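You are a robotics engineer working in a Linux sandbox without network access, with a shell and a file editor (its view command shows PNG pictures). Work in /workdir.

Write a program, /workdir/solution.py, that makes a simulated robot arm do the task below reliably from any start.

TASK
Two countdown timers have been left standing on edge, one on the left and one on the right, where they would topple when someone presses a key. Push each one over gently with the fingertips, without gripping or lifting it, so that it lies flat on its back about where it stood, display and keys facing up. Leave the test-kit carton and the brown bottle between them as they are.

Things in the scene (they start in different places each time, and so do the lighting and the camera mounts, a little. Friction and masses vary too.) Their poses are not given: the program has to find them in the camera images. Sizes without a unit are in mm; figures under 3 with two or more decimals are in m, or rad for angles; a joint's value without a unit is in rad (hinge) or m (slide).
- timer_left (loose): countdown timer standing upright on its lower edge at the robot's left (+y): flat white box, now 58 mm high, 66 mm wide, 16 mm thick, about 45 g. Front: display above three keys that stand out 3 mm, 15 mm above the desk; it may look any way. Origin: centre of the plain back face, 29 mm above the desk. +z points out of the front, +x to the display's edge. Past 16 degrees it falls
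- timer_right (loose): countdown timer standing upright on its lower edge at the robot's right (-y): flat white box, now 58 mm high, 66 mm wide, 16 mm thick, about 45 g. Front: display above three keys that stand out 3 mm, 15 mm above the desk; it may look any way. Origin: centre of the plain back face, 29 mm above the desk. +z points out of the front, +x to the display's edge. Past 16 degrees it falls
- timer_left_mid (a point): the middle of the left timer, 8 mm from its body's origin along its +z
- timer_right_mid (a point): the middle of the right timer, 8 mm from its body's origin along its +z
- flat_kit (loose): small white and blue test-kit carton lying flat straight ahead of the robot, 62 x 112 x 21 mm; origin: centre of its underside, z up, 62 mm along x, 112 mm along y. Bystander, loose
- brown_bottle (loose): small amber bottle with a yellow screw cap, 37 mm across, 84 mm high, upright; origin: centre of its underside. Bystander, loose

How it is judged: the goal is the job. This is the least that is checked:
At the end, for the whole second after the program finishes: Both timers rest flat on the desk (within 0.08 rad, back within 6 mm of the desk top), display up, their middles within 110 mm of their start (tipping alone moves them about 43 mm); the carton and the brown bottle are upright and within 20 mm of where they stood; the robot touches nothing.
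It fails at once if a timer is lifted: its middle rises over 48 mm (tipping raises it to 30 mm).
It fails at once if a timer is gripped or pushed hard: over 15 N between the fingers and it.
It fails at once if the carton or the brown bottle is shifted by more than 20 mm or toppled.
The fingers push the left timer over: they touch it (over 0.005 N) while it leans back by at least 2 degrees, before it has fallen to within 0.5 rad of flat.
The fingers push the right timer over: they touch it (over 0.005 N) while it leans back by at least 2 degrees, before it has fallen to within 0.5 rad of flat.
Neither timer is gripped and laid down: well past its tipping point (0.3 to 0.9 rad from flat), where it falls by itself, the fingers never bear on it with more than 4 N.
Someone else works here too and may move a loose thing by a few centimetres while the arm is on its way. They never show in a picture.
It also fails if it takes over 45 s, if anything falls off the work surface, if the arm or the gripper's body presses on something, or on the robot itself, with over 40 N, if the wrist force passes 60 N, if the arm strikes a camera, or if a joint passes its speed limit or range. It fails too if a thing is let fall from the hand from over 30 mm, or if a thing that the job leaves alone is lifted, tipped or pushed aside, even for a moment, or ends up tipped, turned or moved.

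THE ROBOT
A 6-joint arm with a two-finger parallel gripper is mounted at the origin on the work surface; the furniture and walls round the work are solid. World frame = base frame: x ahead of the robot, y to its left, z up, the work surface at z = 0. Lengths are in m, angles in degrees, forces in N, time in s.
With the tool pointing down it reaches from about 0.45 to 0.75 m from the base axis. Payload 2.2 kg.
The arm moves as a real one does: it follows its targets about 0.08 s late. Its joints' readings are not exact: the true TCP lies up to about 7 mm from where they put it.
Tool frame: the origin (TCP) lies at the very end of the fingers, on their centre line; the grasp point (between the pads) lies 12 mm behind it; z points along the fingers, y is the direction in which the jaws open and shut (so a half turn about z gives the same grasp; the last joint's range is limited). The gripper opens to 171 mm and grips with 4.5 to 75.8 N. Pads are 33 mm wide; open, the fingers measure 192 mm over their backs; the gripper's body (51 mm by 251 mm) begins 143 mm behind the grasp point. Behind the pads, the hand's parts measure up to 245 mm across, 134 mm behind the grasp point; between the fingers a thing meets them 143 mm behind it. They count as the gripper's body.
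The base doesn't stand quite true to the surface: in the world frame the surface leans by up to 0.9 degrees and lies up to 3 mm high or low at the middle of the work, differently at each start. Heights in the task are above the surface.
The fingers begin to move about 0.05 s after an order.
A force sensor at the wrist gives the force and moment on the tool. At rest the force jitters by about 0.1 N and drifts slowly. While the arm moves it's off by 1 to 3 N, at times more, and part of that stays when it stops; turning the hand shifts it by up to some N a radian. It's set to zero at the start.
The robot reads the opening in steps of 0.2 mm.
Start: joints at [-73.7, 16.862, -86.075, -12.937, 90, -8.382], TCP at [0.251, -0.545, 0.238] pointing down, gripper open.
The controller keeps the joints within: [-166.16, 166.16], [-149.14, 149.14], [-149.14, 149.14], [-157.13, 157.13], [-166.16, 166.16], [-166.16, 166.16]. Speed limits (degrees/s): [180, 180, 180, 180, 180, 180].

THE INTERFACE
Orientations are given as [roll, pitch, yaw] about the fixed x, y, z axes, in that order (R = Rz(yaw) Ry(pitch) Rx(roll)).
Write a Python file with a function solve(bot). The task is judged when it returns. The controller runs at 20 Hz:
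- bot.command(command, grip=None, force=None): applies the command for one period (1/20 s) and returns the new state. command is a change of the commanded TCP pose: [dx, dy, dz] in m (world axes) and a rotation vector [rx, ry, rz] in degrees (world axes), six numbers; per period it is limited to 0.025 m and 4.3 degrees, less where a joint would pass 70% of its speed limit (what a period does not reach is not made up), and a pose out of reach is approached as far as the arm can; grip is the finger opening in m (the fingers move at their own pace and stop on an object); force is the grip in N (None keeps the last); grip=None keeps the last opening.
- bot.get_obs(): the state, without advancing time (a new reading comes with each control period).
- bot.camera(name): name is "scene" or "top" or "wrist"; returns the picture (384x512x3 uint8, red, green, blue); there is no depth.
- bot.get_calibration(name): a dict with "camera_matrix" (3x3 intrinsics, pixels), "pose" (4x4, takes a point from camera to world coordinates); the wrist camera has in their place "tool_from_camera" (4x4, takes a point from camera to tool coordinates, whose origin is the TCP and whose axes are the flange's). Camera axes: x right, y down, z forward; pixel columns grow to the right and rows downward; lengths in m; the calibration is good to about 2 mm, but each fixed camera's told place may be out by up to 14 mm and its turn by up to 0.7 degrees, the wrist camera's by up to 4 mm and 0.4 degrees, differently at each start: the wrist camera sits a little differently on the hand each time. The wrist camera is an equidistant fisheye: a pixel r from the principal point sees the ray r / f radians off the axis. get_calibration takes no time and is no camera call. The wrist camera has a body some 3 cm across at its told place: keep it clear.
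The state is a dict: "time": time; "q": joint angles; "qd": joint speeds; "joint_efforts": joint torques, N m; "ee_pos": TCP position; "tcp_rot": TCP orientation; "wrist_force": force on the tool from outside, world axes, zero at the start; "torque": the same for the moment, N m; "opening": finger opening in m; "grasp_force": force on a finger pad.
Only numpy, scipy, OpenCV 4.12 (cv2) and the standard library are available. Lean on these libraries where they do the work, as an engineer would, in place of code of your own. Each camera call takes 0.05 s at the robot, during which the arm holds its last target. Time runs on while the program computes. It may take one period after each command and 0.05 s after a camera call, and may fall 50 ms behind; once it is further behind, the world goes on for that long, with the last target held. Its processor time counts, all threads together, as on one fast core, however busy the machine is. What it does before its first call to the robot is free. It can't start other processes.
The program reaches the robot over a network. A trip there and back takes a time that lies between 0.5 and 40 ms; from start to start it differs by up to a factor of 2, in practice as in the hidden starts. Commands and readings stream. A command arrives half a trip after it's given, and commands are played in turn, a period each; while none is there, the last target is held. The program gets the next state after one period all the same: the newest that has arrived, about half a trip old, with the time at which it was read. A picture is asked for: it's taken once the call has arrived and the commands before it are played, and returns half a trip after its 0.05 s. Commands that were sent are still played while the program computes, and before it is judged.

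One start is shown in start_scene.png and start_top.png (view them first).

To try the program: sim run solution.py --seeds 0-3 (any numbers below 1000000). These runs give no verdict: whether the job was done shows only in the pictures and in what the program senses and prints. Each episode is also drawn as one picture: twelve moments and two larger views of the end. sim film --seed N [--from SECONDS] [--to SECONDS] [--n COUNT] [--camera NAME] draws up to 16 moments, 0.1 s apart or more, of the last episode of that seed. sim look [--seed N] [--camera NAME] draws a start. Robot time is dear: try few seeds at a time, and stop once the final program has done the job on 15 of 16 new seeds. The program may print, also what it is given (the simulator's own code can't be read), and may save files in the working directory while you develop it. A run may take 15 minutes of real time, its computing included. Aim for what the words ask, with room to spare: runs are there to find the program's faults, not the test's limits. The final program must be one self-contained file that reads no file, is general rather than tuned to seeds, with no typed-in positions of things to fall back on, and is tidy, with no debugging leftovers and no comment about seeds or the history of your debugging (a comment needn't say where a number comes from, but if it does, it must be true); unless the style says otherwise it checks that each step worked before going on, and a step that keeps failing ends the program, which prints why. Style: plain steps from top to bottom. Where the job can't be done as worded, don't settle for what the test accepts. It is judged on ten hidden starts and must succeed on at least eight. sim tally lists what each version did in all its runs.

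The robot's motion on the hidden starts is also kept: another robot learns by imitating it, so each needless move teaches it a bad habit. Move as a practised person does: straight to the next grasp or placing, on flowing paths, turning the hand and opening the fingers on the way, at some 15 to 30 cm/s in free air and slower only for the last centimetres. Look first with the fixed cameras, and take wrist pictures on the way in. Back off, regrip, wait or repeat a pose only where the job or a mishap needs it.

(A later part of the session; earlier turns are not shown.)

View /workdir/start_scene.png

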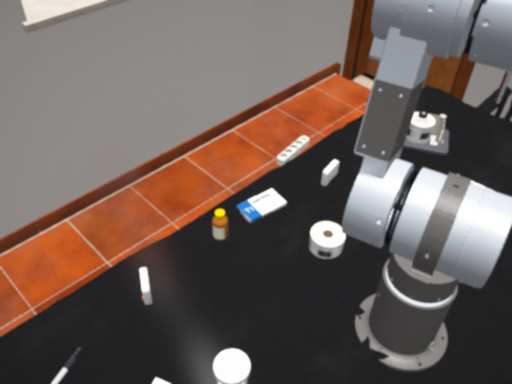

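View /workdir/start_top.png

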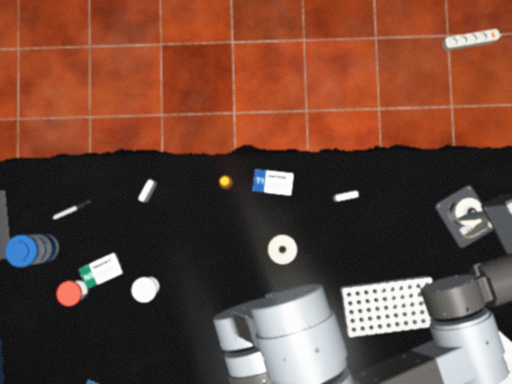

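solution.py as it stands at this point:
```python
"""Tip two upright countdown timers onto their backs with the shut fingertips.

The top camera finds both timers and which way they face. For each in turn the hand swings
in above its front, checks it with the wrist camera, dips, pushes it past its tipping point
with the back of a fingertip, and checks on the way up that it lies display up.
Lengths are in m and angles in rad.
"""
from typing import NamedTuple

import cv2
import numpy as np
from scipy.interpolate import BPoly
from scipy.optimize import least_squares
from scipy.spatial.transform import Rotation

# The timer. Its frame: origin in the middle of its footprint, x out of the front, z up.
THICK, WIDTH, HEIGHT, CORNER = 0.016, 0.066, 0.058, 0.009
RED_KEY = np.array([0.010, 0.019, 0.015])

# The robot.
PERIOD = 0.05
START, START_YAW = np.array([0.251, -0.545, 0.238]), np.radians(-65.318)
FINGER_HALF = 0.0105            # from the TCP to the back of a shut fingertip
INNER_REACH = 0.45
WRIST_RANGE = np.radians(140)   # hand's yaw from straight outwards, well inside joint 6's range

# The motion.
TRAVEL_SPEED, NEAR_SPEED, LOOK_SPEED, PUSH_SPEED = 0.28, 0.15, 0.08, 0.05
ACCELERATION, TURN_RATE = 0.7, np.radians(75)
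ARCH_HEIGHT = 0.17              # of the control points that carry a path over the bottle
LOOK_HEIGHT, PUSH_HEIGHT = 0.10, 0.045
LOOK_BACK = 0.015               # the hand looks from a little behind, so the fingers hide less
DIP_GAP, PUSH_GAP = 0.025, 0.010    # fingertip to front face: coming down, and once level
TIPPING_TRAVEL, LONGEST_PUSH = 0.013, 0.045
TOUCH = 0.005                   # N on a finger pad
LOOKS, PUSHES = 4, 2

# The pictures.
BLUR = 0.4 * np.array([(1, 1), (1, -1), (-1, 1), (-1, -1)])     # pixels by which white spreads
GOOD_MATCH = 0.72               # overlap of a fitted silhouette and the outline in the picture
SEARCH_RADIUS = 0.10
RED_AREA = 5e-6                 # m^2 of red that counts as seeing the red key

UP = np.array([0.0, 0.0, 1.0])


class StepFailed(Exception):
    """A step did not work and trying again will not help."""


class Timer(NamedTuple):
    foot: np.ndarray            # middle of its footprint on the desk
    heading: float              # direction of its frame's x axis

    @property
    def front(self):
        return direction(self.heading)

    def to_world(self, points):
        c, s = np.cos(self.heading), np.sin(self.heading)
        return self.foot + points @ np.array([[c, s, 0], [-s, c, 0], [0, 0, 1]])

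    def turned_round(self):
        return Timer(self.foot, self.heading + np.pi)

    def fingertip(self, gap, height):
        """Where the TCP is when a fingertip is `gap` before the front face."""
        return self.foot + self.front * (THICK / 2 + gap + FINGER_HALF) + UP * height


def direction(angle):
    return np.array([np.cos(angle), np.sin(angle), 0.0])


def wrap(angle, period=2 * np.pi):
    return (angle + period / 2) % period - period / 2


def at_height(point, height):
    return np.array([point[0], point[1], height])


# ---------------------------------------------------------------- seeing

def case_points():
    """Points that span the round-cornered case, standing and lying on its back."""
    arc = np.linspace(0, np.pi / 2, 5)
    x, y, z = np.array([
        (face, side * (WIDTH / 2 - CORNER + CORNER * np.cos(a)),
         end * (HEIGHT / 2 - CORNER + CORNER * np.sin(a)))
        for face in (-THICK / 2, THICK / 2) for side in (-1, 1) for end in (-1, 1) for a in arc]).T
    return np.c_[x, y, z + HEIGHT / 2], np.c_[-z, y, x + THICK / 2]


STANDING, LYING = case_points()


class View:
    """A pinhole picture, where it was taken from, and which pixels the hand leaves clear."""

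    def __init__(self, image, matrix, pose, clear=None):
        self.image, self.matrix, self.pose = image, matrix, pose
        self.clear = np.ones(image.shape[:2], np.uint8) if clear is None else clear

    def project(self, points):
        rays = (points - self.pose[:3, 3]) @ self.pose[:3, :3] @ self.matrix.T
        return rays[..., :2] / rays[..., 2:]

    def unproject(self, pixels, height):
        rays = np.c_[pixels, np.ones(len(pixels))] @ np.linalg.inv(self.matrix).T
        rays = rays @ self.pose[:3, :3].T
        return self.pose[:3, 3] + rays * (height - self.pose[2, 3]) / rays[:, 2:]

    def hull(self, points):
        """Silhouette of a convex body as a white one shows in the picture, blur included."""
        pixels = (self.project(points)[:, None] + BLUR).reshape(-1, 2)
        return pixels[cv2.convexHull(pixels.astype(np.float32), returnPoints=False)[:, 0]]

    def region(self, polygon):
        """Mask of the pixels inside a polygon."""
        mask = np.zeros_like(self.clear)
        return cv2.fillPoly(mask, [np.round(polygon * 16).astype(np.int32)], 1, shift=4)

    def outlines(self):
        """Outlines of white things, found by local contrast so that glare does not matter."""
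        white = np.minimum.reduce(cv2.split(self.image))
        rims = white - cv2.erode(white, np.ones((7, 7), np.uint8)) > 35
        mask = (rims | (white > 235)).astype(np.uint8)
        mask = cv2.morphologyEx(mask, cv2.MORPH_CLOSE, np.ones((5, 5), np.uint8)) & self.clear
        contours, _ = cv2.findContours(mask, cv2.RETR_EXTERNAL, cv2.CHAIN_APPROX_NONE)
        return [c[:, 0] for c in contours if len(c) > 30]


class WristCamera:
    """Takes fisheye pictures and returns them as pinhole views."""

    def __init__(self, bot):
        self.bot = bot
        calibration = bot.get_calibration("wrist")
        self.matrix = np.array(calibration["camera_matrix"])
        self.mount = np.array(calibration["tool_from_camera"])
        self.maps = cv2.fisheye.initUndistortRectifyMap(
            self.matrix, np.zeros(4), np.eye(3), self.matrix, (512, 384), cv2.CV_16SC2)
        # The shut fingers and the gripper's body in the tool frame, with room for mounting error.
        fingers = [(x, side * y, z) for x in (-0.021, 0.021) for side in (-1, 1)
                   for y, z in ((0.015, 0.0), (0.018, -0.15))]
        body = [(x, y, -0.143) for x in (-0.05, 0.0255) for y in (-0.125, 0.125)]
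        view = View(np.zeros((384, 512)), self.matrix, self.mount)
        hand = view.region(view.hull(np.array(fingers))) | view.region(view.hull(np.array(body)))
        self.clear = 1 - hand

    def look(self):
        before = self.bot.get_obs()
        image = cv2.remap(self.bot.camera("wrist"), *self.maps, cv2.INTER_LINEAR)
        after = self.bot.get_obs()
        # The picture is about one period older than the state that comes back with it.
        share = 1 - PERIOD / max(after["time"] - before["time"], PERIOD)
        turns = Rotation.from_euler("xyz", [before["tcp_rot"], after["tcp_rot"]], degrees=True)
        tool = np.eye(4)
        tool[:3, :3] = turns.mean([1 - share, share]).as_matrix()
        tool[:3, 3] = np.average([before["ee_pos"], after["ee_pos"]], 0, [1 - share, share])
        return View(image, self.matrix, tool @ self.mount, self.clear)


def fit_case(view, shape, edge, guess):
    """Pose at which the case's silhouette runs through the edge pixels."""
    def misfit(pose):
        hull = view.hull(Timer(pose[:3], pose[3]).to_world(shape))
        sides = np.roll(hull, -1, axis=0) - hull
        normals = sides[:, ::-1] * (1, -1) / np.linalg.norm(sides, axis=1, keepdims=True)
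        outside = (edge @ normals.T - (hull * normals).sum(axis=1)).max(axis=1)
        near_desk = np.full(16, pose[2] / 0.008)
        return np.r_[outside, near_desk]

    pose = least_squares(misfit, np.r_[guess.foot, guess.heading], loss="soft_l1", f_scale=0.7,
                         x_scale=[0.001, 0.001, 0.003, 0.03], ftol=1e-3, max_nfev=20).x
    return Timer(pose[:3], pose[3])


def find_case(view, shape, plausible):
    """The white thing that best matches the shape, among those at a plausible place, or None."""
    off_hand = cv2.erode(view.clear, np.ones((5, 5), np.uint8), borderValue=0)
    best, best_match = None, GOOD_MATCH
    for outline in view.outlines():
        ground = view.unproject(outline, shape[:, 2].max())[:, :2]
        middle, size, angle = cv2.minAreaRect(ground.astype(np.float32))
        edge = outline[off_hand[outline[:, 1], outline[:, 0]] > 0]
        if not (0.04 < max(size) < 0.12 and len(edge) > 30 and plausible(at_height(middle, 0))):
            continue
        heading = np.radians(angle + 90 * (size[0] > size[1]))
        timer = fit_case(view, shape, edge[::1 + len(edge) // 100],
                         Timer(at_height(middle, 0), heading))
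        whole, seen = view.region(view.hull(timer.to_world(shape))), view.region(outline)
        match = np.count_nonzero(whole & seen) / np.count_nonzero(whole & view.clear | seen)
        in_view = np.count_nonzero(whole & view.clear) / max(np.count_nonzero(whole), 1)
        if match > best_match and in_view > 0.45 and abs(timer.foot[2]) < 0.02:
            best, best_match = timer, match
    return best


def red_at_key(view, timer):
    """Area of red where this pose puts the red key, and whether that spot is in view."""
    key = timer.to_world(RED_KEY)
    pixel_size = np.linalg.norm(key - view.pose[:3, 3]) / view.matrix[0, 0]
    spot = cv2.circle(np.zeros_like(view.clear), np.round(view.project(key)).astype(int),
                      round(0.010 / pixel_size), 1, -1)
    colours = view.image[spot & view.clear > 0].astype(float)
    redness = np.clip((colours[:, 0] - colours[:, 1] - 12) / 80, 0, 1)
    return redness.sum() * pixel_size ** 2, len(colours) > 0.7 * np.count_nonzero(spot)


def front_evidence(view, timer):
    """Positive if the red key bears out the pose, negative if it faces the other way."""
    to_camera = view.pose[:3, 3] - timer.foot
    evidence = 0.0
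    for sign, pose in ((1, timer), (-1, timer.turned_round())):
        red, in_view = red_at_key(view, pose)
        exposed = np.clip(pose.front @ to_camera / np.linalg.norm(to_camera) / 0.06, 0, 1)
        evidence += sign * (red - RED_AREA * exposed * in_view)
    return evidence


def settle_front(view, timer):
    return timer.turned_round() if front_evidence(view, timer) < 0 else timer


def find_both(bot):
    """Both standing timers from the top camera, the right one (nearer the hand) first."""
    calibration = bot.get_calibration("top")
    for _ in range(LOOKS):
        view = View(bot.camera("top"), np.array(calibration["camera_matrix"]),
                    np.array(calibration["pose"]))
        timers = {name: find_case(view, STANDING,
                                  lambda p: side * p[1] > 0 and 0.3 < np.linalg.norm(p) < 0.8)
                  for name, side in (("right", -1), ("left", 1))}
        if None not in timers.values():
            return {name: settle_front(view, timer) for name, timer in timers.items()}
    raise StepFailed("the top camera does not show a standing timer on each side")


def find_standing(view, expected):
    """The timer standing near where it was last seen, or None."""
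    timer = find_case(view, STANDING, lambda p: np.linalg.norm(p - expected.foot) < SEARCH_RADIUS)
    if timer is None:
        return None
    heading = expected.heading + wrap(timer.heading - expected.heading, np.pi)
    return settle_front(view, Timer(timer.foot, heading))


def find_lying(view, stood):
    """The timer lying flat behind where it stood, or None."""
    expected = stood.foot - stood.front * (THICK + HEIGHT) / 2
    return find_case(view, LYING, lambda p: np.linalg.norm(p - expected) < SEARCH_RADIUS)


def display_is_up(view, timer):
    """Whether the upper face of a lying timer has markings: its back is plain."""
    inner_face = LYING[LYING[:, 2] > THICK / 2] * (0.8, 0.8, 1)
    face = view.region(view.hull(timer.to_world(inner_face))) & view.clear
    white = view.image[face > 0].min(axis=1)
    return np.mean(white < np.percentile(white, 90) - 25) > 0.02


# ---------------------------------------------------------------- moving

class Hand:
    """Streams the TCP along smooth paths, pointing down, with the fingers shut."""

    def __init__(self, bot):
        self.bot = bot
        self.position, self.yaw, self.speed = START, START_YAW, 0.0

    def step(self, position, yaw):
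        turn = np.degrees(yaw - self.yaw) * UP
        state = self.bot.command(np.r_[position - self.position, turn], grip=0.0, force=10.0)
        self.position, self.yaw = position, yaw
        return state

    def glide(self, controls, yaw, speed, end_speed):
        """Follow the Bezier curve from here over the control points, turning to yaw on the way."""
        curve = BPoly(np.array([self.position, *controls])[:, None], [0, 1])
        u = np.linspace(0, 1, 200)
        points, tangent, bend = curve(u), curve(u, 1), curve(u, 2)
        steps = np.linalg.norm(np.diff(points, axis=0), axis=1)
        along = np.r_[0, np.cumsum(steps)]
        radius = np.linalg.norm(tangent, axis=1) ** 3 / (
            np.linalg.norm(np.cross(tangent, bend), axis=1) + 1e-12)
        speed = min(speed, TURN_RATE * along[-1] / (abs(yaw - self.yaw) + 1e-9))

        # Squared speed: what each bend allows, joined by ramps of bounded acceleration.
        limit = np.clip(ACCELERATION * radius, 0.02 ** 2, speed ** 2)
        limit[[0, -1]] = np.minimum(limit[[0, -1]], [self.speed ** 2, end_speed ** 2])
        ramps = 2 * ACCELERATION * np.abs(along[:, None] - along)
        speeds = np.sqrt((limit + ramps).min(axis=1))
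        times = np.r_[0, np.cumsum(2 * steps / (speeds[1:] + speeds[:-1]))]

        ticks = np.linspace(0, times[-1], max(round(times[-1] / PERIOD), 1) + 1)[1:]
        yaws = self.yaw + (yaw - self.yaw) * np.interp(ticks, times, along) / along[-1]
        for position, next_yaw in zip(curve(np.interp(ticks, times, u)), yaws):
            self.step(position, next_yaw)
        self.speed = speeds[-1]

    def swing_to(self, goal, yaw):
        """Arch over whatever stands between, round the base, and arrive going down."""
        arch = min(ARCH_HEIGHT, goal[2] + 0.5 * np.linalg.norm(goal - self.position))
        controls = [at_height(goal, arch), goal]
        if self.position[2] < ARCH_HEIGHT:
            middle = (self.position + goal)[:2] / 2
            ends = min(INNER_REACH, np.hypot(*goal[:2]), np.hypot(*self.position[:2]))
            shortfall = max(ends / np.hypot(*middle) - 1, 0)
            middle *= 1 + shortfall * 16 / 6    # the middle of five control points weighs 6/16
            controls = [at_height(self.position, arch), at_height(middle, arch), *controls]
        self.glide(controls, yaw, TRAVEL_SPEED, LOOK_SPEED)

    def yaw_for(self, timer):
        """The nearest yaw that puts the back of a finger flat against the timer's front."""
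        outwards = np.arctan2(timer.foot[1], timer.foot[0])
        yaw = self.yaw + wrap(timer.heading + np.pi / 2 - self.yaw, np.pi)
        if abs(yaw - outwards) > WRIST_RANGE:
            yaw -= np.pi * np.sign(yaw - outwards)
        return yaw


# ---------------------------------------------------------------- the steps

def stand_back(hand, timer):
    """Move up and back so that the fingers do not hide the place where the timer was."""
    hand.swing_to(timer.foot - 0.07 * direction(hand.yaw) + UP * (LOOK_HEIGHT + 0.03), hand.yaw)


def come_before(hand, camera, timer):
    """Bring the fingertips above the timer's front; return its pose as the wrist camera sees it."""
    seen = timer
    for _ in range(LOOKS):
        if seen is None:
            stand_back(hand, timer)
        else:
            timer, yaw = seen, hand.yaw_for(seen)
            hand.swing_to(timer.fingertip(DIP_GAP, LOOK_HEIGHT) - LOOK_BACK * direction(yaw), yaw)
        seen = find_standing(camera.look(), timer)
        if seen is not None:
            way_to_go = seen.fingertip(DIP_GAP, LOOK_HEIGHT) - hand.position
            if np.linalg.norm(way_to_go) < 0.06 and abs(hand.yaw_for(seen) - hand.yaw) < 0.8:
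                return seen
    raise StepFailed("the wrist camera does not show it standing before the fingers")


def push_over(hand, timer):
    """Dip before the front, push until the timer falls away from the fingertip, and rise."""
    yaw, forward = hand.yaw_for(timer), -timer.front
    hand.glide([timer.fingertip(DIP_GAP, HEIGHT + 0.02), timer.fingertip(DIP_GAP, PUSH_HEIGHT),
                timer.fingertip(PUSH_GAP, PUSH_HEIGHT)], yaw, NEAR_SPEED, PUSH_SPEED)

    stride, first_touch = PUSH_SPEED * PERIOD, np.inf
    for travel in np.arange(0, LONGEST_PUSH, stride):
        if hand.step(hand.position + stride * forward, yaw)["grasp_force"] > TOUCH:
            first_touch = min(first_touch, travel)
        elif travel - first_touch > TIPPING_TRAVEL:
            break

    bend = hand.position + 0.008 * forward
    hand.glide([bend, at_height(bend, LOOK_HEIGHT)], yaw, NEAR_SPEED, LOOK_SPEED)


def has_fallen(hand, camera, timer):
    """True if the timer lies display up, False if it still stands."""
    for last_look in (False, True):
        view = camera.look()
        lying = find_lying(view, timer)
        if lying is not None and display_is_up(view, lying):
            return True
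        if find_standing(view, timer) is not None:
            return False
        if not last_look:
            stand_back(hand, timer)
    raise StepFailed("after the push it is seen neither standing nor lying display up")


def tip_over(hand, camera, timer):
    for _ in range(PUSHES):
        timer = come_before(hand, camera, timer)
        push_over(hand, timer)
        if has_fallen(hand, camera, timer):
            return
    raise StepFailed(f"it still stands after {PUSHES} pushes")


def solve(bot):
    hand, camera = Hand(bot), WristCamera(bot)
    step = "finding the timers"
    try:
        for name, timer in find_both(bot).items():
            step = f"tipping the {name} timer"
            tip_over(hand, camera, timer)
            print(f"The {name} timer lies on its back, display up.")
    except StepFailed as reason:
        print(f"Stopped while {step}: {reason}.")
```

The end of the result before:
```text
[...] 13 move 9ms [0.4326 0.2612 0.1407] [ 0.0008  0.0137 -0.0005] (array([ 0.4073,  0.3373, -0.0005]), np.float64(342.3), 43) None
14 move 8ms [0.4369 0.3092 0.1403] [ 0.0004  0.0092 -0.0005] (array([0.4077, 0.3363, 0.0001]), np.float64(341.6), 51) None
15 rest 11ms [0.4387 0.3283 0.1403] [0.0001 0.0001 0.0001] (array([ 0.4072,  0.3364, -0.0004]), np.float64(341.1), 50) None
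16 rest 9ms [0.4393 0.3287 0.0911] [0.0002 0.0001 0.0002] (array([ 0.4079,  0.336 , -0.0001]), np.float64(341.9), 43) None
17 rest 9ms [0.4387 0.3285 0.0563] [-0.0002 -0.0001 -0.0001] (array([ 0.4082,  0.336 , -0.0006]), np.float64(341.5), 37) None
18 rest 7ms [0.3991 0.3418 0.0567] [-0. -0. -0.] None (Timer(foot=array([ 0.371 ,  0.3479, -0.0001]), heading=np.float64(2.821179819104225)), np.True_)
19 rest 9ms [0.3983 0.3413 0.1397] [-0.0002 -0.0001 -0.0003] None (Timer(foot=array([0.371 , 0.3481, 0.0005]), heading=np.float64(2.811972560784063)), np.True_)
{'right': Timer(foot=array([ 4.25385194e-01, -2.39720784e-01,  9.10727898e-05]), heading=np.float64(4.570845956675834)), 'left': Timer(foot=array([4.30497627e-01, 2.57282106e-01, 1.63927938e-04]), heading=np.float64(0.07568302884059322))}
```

```bash
cd /workdir; python3 - <<'E'
s=open('solution.py').read()
s=s.replace('GOOD_MATCH = 0.72 ','GOOD_MATCH = 0.76 ')
s=s.replace('''INNER_REACH = 0.45
''','''EASY_RADIUS = 0.45              # from the base axis: long moves keep out here
LEAST_RADIUS = 0.395            # nearer in, the elbow meets its limit at pushing height
''').replace('INNER_REACH','EASY_RADIUS')
s=s.replace('''        turn = np.degrees(yaw - self.yaw) * UP
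''','''        position = at_height(position * max(1, LEAST_RADIUS / np.hypot(*position[:2])), position[2])
        turn = np.degrees(yaw - self.yaw) * UP
''')
s=s.replace('''    yaw, forward = hand.yaw_for(timer), -timer.front
''','''    if np.hypot(*timer.fingertip(PUSH_GAP, 0)[:2]) < LEAST_RADIUS:
        raise StepFailed("its front is too near the robot's base to get a fingertip before it")
    yaw, forward = hand.yaw_for(timer), -timer.front
''')
open('solution.py','w').write(s)
E
cat > dev/wrap.py <<'E'

import pickle as _pk, time as _tm, os as _os
_solve=solve
def solve(bot):
    np.set_printoptions(precision=4,suppress=True,linewidth=200)
    D=dict(cal={n:bot.get_calibration(n) for n in ("scene","top","wrist")},log=[],pics=[])
    class B:
        def get_calibration(s,n): return bot.get_calibration(n)
        def get_obs(s): return bot.get_obs()
        def command(s,c,**k):
            o=bot.command(c,**k); D['log'].append(dict(o,cmd=c)); return o
        def camera(s,n):
            a=bot.get_obs(); im=bot.camera(n); D['pics'].append(dict(n=n,im=im,a=a,b=bot.get_obs(),i=len(D['log']))); return im
    G=globals(); f=lambda t: None if t is None else f'{t.foot} {np.degrees(wrap(t.heading)):.0f}'
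    fs,fl,fb,po=find_standing,find_lying,find_both,push_over
    def fs2(v,e):
        t=fs(v,e); print(f"{bot.get_obs()['time']:.2f} standing",f(t),'' if t is None else f'moved {(t.foot-e.foot)[:2]*1e3} turned {np.degrees(wrap(t.heading-e.heading)):.0f} ev {front_evidence(v,t)*1e6:.0f}'); return t
    def fl2(v,e):
        t=fl(v,e); print(f"{bot.get_obs()['time']:.2f} lying",f(t),'' if t is None else f'shift {np.linalg.norm((t.foot-e.foot)[:2])*1e3:.0f} up {display_is_up(v,t)}'); return t
    def fb2(b):
        T=fb(b); print('top',*[f(t) for t in T.values()]); return T
    def po2(h,t):
        i=len(D['log']); po(h,t); L=[l for l in D['log'][i:] if l['grasp_force']>0]
        d=lambda l:(t.fingertip(0,0)-l['ee_pos'])@t.front*1e3
        print('  touch',L and f"from {d(L[0]):.1f} to {d(L[-1]):.1f} z {L[0]['ee_pos'][2]*1e3:.1f} n {len(L)} max {max(l['grasp_force'] for l in L):.3f}", f"end {d(D['log'][-1]):.1f}")
    G.update(find_standing=fs2,find_lying=fl2,find_both=fb2,push_over=po2)
    _solve(B())
    q=np.array([l['q'] for l in D['log']]); print('q3 min',q[:,2].min().round(1),'q6',q[:,5].min().round(),q[:,5].max().round())
    _pk.dump(D,open(f'dev/run_{_tm.time_ns()}.pkl','wb'))
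E
cat solution.py dev/wrap.py > dev/run.py; sim run dev/run.py --seeds 0-2
```

```text
seed 0: ran (8.53 s)
  peaks (forces smoothed over 0.04 s; joint_speed as a share of its limit): {'wrist_N': 3.42, 'joint_speed': 0.42}
  printed:
    top [ 0.4254 -0.2397  0.0001] -98 [0.4305 0.257  0.0001] 5
    1.68 standing [ 0.4216 -0.2345  0.0014] -96 moved [-3.813   5.1715] turned 1 ev 41
      touch from -0.4 to 10.2 z 48.4 n 5 max 0.060 end 28.0
    3.29 lying [ 0.4268 -0.1966  0.0036] 83 shift 38 up True
    The right timer lies on its back, display up.
    5.56 standing [0.4198 0.2582 0.0055] 7 moved [-10.689    1.1999] turned 2 ev 49
      touch from 2.7 to 10.8 z 52.1 n 4 max 0.062 end 31.1
    7.22 lying [0.3822 0.2544 0.0064] 7 shift 38 up True
    The left timer lies on its back, display up.
    q3 min -130.3 q6 -37.0 106.0
seed 1: ran (9.13 s)
  peaks (forces smoothed over 0.04 s; joint_speed as a share of its limit): {'wrist_N': 3.67, 'joint_speed': 0.4}
  printed:
    top [ 0.38   -0.2681 -0.0001] 148 [0.4047 0.3492 0.0001] -19
    1.73 standing [ 0.4002 -0.2851 -0.0044] 148 moved [ 20.1975 -17.0461] turned 1 ev 55
      touch from -3.9 to 3.4 z 42.0 n 4 max 0.038 end 22.2
    3.39 lying [ 0.4301 -0.3049  0.0008] 148 shift 36 up True
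    The right timer lies on its back, display up.
    6.26 standing [ 0.4077  0.3361 -0.001 ] -18 moved [  3.0115 -13.0966] turned 1 ev 38
      touch from -4.7 to 5.7 z 45.1 n 5 max 0.043 end 23.4
    7.83 lying [0.3711 0.3483 0.0003] 162 shift 39 up True
    The left timer lies on its back, display up.
    q3 min -139.0 q6 -45.0 77.0
seed 2: ran (9.13 s)
  peaks (forces smoothed over 0.04 s; joint_speed as a share of its limit): {'wrist_N': 3.77, 'joint_speed': 0.21}; upsets: ['timer_left was moved 19 mm at 5.2 s']
  printed:
    top [ 0.4282 -0.2474  0.0001] 19 [ 0.4124  0.2691 -0.0003] 32
    1.93 standing [ 0.421  -0.2463 -0.001 ] 21 moved [-7.2365  1.1662] turned 2 ev 52
      touch from 3.0 to 13.5 z 45.6 n 5 max 0.052 end 31.1
    3.64 lying [ 0.3852 -0.2594 -0.0008] 21 shift 38 up True
    The right timer lies on its back, display up.
    6.11 standing [0.4153 0.2565 0.0034] 33 moved [  2.9027 -12.6586] turned 1 ev 36
      touch from 2.7 to 10.8 z 50.1 n 4 max 0.053 end 31.2
    7.83 lying [0.3835 0.2358 0.0032] 34 shift 38 up True
    The left timer lies on its back, display up.
    q3 min -130.4 q6 -8.0 83.0
seed 0 drawn, picture: /workdir/pics/film_5_0.png
seed 1 drawn, picture: /workdir/pics/film_5_1.png
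seed 2 drawn, picture: /workdir/pics/film_5_2.png
3 run
```

View /workdir/pics/film_5_2.png

```bash
cd /workdir; cat > dev/plot.py <<'E'
import sys,pickle,glob,numpy as np,cv2
sys.path.insert(0,'.'); import solution as S
fs=sorted(glob.glob('dev/run_*.pkl'))[-int(sys.argv[1]):]; rows=[]
for f in fs:
    D=pickle.load(open(f,'rb')); L=D['log']; t=np.array([l['time'] for l in L]); P=np.array([l['ee_pos'] for l in L]); v=np.linalg.norm(np.diff(P,axis=0),axis=1)/np.maximum(np.diff(t),1e-3)
    im=np.full((260,900,3),255,np.uint8); pl=lambda x,y,c:cv2.polylines(im,[np.c_[x,y].astype(np.int32)],False,c,1,cv2.LINE_AA)
    for y in (0,.1,.2,.3): pl([0,500],[255-y*800]*2,(220,220,220))
    pl(t[1:]*50,255-v*800,(0,0,255)); pl(t*50,255-P[:,2]*800,(255,0,0)); pl(680-P[:,1]*380,260-(P[:,0]-.22)*380,(0,120,0)); pl(680-P[:,1]*380,130-P[:,2]*380,(255,0,0))
    W=[cv2.resize(p['im'][60:320,130:390,::-1],(260,260)) for p in D['pics'] if p['n']=='wrist'][:4]
    rows.append(np.hstack([im]+W+[np.zeros((260,260,3),np.uint8)]*(4-len(W))))
cv2.imwrite('dev/m1.png',np.vstack(rows))
E
python3 dev/plot.py 3
```

View /workdir/dev/m1.png

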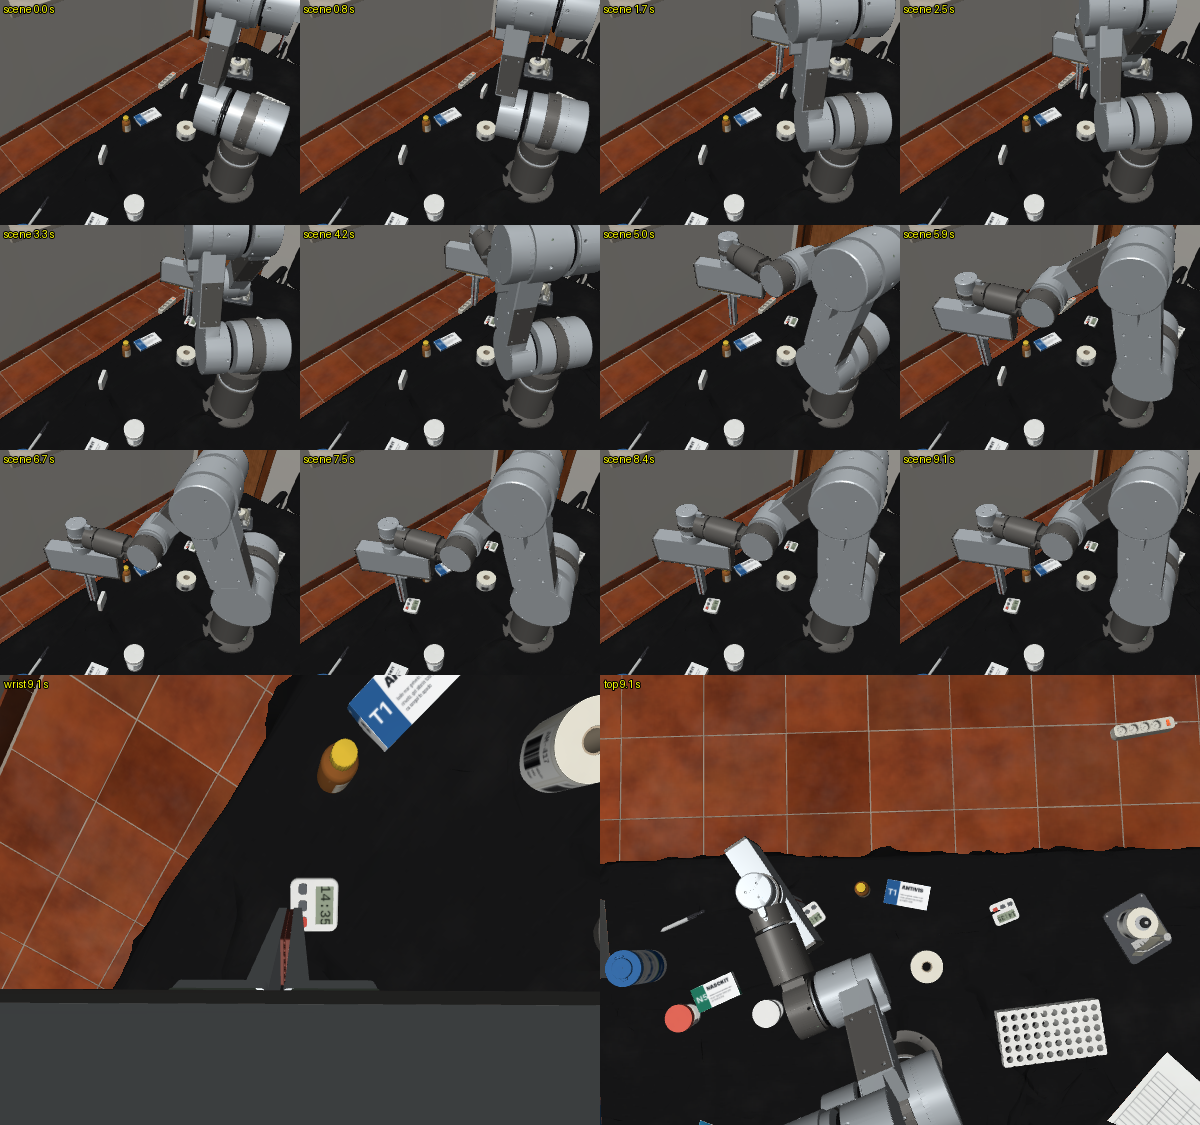

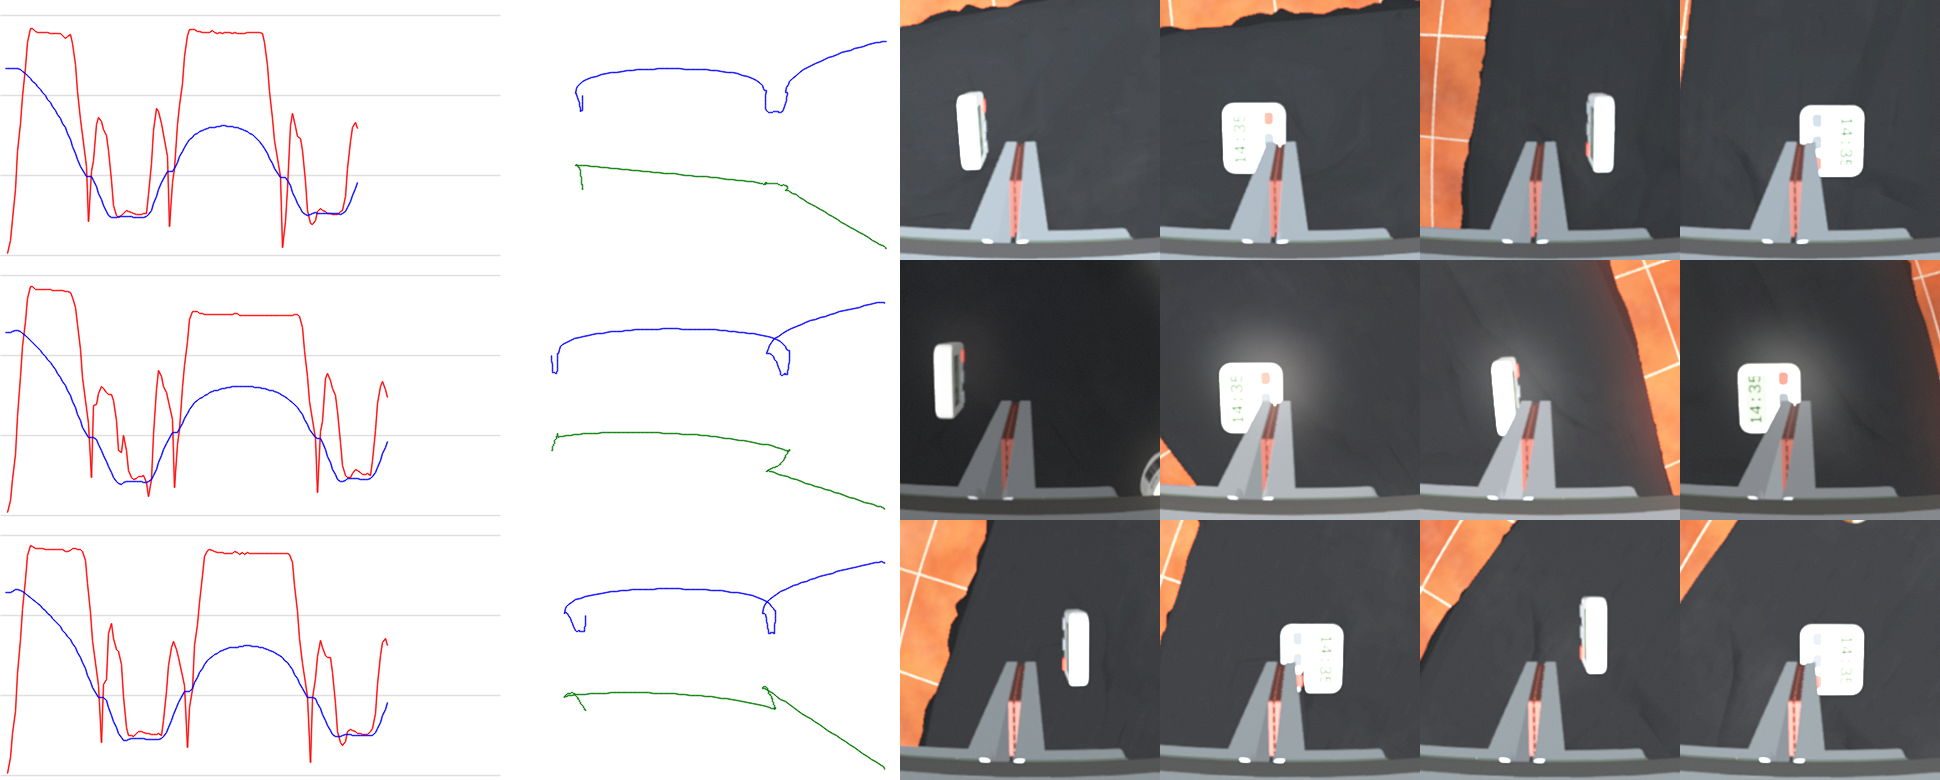

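```bash
cd /workdir; cat > dev/t_r.py <<'E'
import sys,pickle,glob,numpy as np,cv2
sys.path.insert(0,'.'); import solution as S
np.set_printoptions(precision=3,suppress=True,linewidth=250)
for f in sorted(glob.glob('dev/run_*.pkl'))[-int(sys.argv[1]):]:
    D=pickle.load(open(f,'rb'))
    class B:
        def get_calibration(s,n): return D['cal'][n]
        def camera(s,n): s.k='b'; return s.p['im']
        def get_obs(s): return s.p[s.k]
    b=B(); cam=S.WristCamera(b); out=''
    for p in D['pics'][1:]:
        b.p=p;b.k='a'; v=cam.look(); near=lambda q:np.linalg.norm((q-p['b']['ee_pos'])[:2])<.13
        for nm,sh in (('S',S.STANDING),('L',S.LYING)):
            t=S.find_case(v,sh,near)
            if t is None: continue
            w=v.region(v.hull(t.to_world(sh))); m=max((w&v.region(o)).sum()/(w&v.clear|v.region(o)).sum() for o in v.outlines())
            out+=f'| {nm} iou {m:.2f} vis {(w&v.clear).sum()/w.sum():.2f} '
            if nm=='L':
                face=v.region(v.hull(t.to_world(S.LYING[S.LYING[:,2]>.008]*(.8,.8,1))))&v.clear; wh=v.image[face>0].min(1); top=np.percentile(wh,90)
                out+=f'marks {np.mean(wh<top-25):.3f}/{np.mean(wh<top-12):.3f} '
            else:
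                face=v.region(v.hull(t.to_world(S.STANDING[S.STANDING[:,2]>.057]*(.6,.8,1))))&v.clear; wh=v.image[face>0].min(1); top=np.percentile(wh,90); out+=f'plain {top:.0f} {np.mean(wh<top-12):.3f} '
    print(out, 'open %.4f'%D['pics'][1]['b']['opening'])
E
python3 dev/t_r.py 3
```

```text
| S iou 0.97 vis 0.98 plain 255 0.000 | L iou 0.98 vis 0.65 marks 0.085/0.132 | S iou 0.96 vis 1.00 plain 255 0.000 | L iou 0.98 vis 0.72 marks 0.091/0.131  open 0.0005
| S iou 0.95 vis 1.00 plain 254 0.000 | L iou 0.99 vis 0.68 marks 0.102/0.153 | S iou 0.97 vis 0.73 plain 255 0.000 | L iou 0.99 vis 0.70 marks 0.208/0.307  open 0.0005
| S iou 0.95 vis 1.00 plain 255 0.000 | L iou 0.99 vis 0.74 marks 0.049/0.111 | S iou 0.95 vis 1.00 plain 255 0.000 | L iou 0.99 vis 0.74 marks 0.030/0.100  open 0.0005
```

```bash
cd /workdir; python3 - <<'E'
s=open('solution.py').read()
s=s.replace('np.percentile(white, 90) - 25) > 0.02','np.percentile(white, 90) - 10) > 0.015')
s=s.replace('''WRIST_RANGE = np.radians(140)   # hand's yaw from straight outwards, well inside joint 6's range
''','''FINGER_SPEED = 0.125            # at which the opening shrinks
ARM_OFFSET = 0.0875             # the TCP lies this far to the left of the arm's plane
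WRIST_RANGE, WRIST_LIMIT = np.radians(135), np.radians(155)     # joint 6: planned, and corrected
''')
s=s.replace('''    def yaw_for(self, timer):
        """The nearest yaw that puts the back of a finger flat against the timer's front."""
        outwards = np.arctan2(timer.foot[1], timer.foot[0])
        yaw = self.yaw + wrap(timer.heading + np.pi / 2 - self.yaw, np.pi)
        if abs(yaw - outwards) > WRIST_RANGE:
            yaw -= np.pi * np.sign(yaw - outwards)
        return yaw
''','''    def yaw_for(self, timer, wrist_range):
        """The nearest yaw in range that puts the back of a finger flat to the timer's front."""
        x, y, _ = timer.fingertip(DIP_GAP, 0)
        base = np.arctan2(y, x) - np.arcsin(ARM_OFFSET / np.hypot(x, y))
        yaw = self.yaw + wrap(timer.heading + np.pi / 2 - self.yaw, np.pi)
        if abs(yaw - base) > wrist_range:
            yaw -= np.pi * np.sign(yaw - base)
        return yaw
''')
s=s.replace("timer, yaw = seen, hand.yaw_for(seen)","timer, yaw = seen, hand.yaw_for(seen, WRIST_RANGE)")
s=s.replace('''            if np.linalg.norm(way_to_go) < 0.06 and abs(hand.yaw_for(seen) - hand.yaw) < 0.8:
''','''            turn_to_go = hand.yaw_for(seen, WRIST_LIMIT) - hand.yaw
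            if np.linalg.norm(way_to_go) < DIP_SHIFT and abs(turn_to_go) < DIP_TURN:
''')
s=s.replace("yaw, forward = hand.yaw_for(timer), -timer.front","yaw, forward = hand.yaw_for(timer, WRIST_LIMIT), -timer.front")
s=s.replace('''TIPPING_TRAVEL,''','''DIP_SHIFT, DIP_TURN = 0.06, 0.8     # the most that is corrected while coming down
TIPPING_TRAVEL,''',1)
s=s.replace('''        arch = min(ARCH_HEIGHT, goal[2] + 0.5 * np.linalg.norm(goal - self.position))
''','''        distance = np.linalg.norm(goal - self.position)
        arch = min(ARCH_HEIGHT, goal[2] + distance / 2)
''')
s=s.replace('''        self.glide(controls, yaw, TRAVEL_SPEED, LOOK_SPEED)
''','''        time_to_shut = max(self.bot.get_obs()["opening"] / FINGER_SPEED, PERIOD)
        self.glide(controls, yaw, min(TRAVEL_SPEED, distance / time_to_shut), LOOK_SPEED)
''')
open('solution.py','w').write(s)
E
cat > dev/faultA.py <<'E'

# right: told the wrong facing; left: told 45 mm behind where it is (ends up under the fingers)
_fb=find_both
def find_both(bot):
    T=_fb(bot); T['right']=T['right'].turned_round(); l=T['left']; T['left']=Timer(l.foot-0.045*l.front,l.heading+0.3); return T
E
cat > dev/faultB.py <<'E'

# first push too short; afterwards visit the innermost pose with the gripper's body radial
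_po=push_over; _n=[0]
def push_over(h,t):
    global LONGEST_PUSH
    _n[0]+=1; LONGEST_PUSH=0.001 if _n[0]==1 else 0.045
    _po(h,t)
_s0=solve; _H=Hand; _hs=[]
class Hand(_H):
    def __init__(s,b): _H.__init__(s,b); _hs.append(s)
def solve(bot):
    _s0(bot); h=_hs[0]; az=np.arctan2(h.position[1],h.position[0]); g=0.38*direction(az)
    yaw=h.yaw+wrap(az+np.pi/2-h.yaw,np.pi)
    h.swing_to(g+UP*0.1,yaw); h.glide([g+UP*0.07,g+UP*0.036],yaw,0.05,0.0)
    for _ in range(6): o=h.step(h.position,yaw)
    print('inner',h.position,o['ee_pos'],o['q'],o['wrist_force'])
E
cat solution.py dev/faultA.py dev/wrap.py > dev/runA.py; cat solution.py dev/faultB.py dev/wrap.py > dev/runB.py
sim run dev/runA.py --seeds 3-4; sim run dev/runB.py --seeds 5; python3 dev/plot.py 3
```

View /workdir/dev/m1.png

```text
seed 3: ran (11.38 s)
  peaks (forces smoothed over 0.04 s; joint_speed as a share of its limit): {'wrist_N': 3.4, 'joint_speed': 0.28}; upsets: ['timer_left was moved 25 mm at 5.7 s']
  printed:
    top [ 0.3896 -0.2956 -0.0001] -122 [ 0.4156  0.2582 -0.0001] -132
    1.77 standing [ 0.3942 -0.2768 -0.0048] 58 moved [ 4.5448 18.7447] turned -180 ev 5
    2.74 standing [ 0.3947 -0.2785  0.0023] 58 moved [ 0.5088 -1.7086] turned 1 ev 45
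      touch from 3.6 to 16.0 z 49.4 n 6 max 0.077 end 30.8
    4.41 lying [ 0.3742 -0.3111 -0.0014] 59 shift 38 up True
    The right timer lies on its back, display up.
    6.78 standing None 
    7.74 standing [0.3654 0.2698 0.0026] -150 moved [-50.2187  11.6556] turned -17 ev 5
    8.41 standing [0.3655 0.2702 0.0007] -151 moved [0.1835 0.4259] turned -1 ev 30
      touch from -2.2 to 10.6 z 48.6 n 7 max 0.044 end 24.6
    10.07 lying [0.3998 0.2892 0.002 ] 30 shift 39 up True
    The left timer lies on its back, display up.
    q3 min -143.0 q6 -21.0 86.0
seed 4: ran (10.81 s)
  peaks (forces smoothed over 0.04 s; joint_speed as a share of its limit): {'wrist_N': 3.39, 'joint_speed': 0.25}
  printed:
    top [ 0.4032 -0.2801 -0.0002] -116 [ 0.3889  0.2723 -0.0003] 45
    1.77 standing [ 0.4213 -0.2841  0.0004] 63 moved [18.0839 -3.981 ] turned 180 ev 5
    2.69 standing [ 0.4205 -0.285   0.0021] 64 moved [-0.7581 -0.878 ] turned 1 ev 34
      touch from 3.7 to 13.6 z 49.4 n 5 max 0.061 end 30.8
    4.35 lying [ 0.4032 -0.3193  0.0013] 64 shift 38 up True
    The right timer lies on its back, display up.
    6.97 standing [0.4368 0.2889 0.0041] 30 moved [47.9419 16.6313] turned -15 ev 11
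    7.73 standing [0.4358 0.2886 0.0007] 30 moved [-0.9711 -0.2934] turned 0 ev 41
      touch from 2.6 to 10.7 z 47.4 n 4 max 0.068 end 31.0
    9.50 lying [0.4028 0.2699 0.0004] 31 shift 38 up True
    The left timer lies on its back, display up.
    q3 min -126.8 q6 -24.0 86.0
seed 3 drawn, picture: /workdir/pics/film_7_3.png
seed 4 drawn, picture: /workdir/pics/film_7_4.png
2 run
seed 5: ran (13.82 s)
  peaks (forces smoothed over 0.04 s; joint_speed as a share of its limit): {'wrist_N': 3.34, 'joint_speed': 0.38}
  printed:
    top [ 0.388  -0.2922  0.    ] 17 [ 0.4223  0.3269 -0.0004] 104
    1.82 standing [ 0.3959 -0.2947 -0.0004] 17 moved [ 7.9266 -2.4993] turned 0 ev 52
      touch [] end 0.5
    2.99 lying None 
    2.99 standing [ 0.3958 -0.2949  0.0017] 17 moved [-0.0801 -0.2018] turned 0 ev 0
    3.51 standing [ 0.396  -0.2947 -0.0003] 17 moved [0.1229 0.0279] turned 0 ev 57
      touch from 3.1 to 13.5 z 46.1 n 5 max 0.044 end 31.0
    5.22 lying [ 0.3594 -0.3055 -0.0033] 18 shift 38 up True
    The right timer lies on its back, display up.
    8.08 standing [0.4216 0.3294 0.0044] 103 moved [-0.7711  2.5432] turned -1 ev 46
      touch from 0.5 to 10.7 z 51.2 n 5 max 0.048 end 28.1
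    9.70 lying [ 0.4281  0.2908 -0.0023] 105 shift 39 up True
    The left timer lies on its back, display up.
    inner [0.3151 0.2381 0.036 ] [0.3151 0.2381 0.0367] [  24.2712   12.8667 -148.3579  -71.2613   90.0092   77.2087] [-0.0667 -0.1204  0.1092]
    q3 min -148.4 q6 -8.0 77.0
seed 5 drawn, picture: /workdir/pics/film_8_5.png
1 run
```

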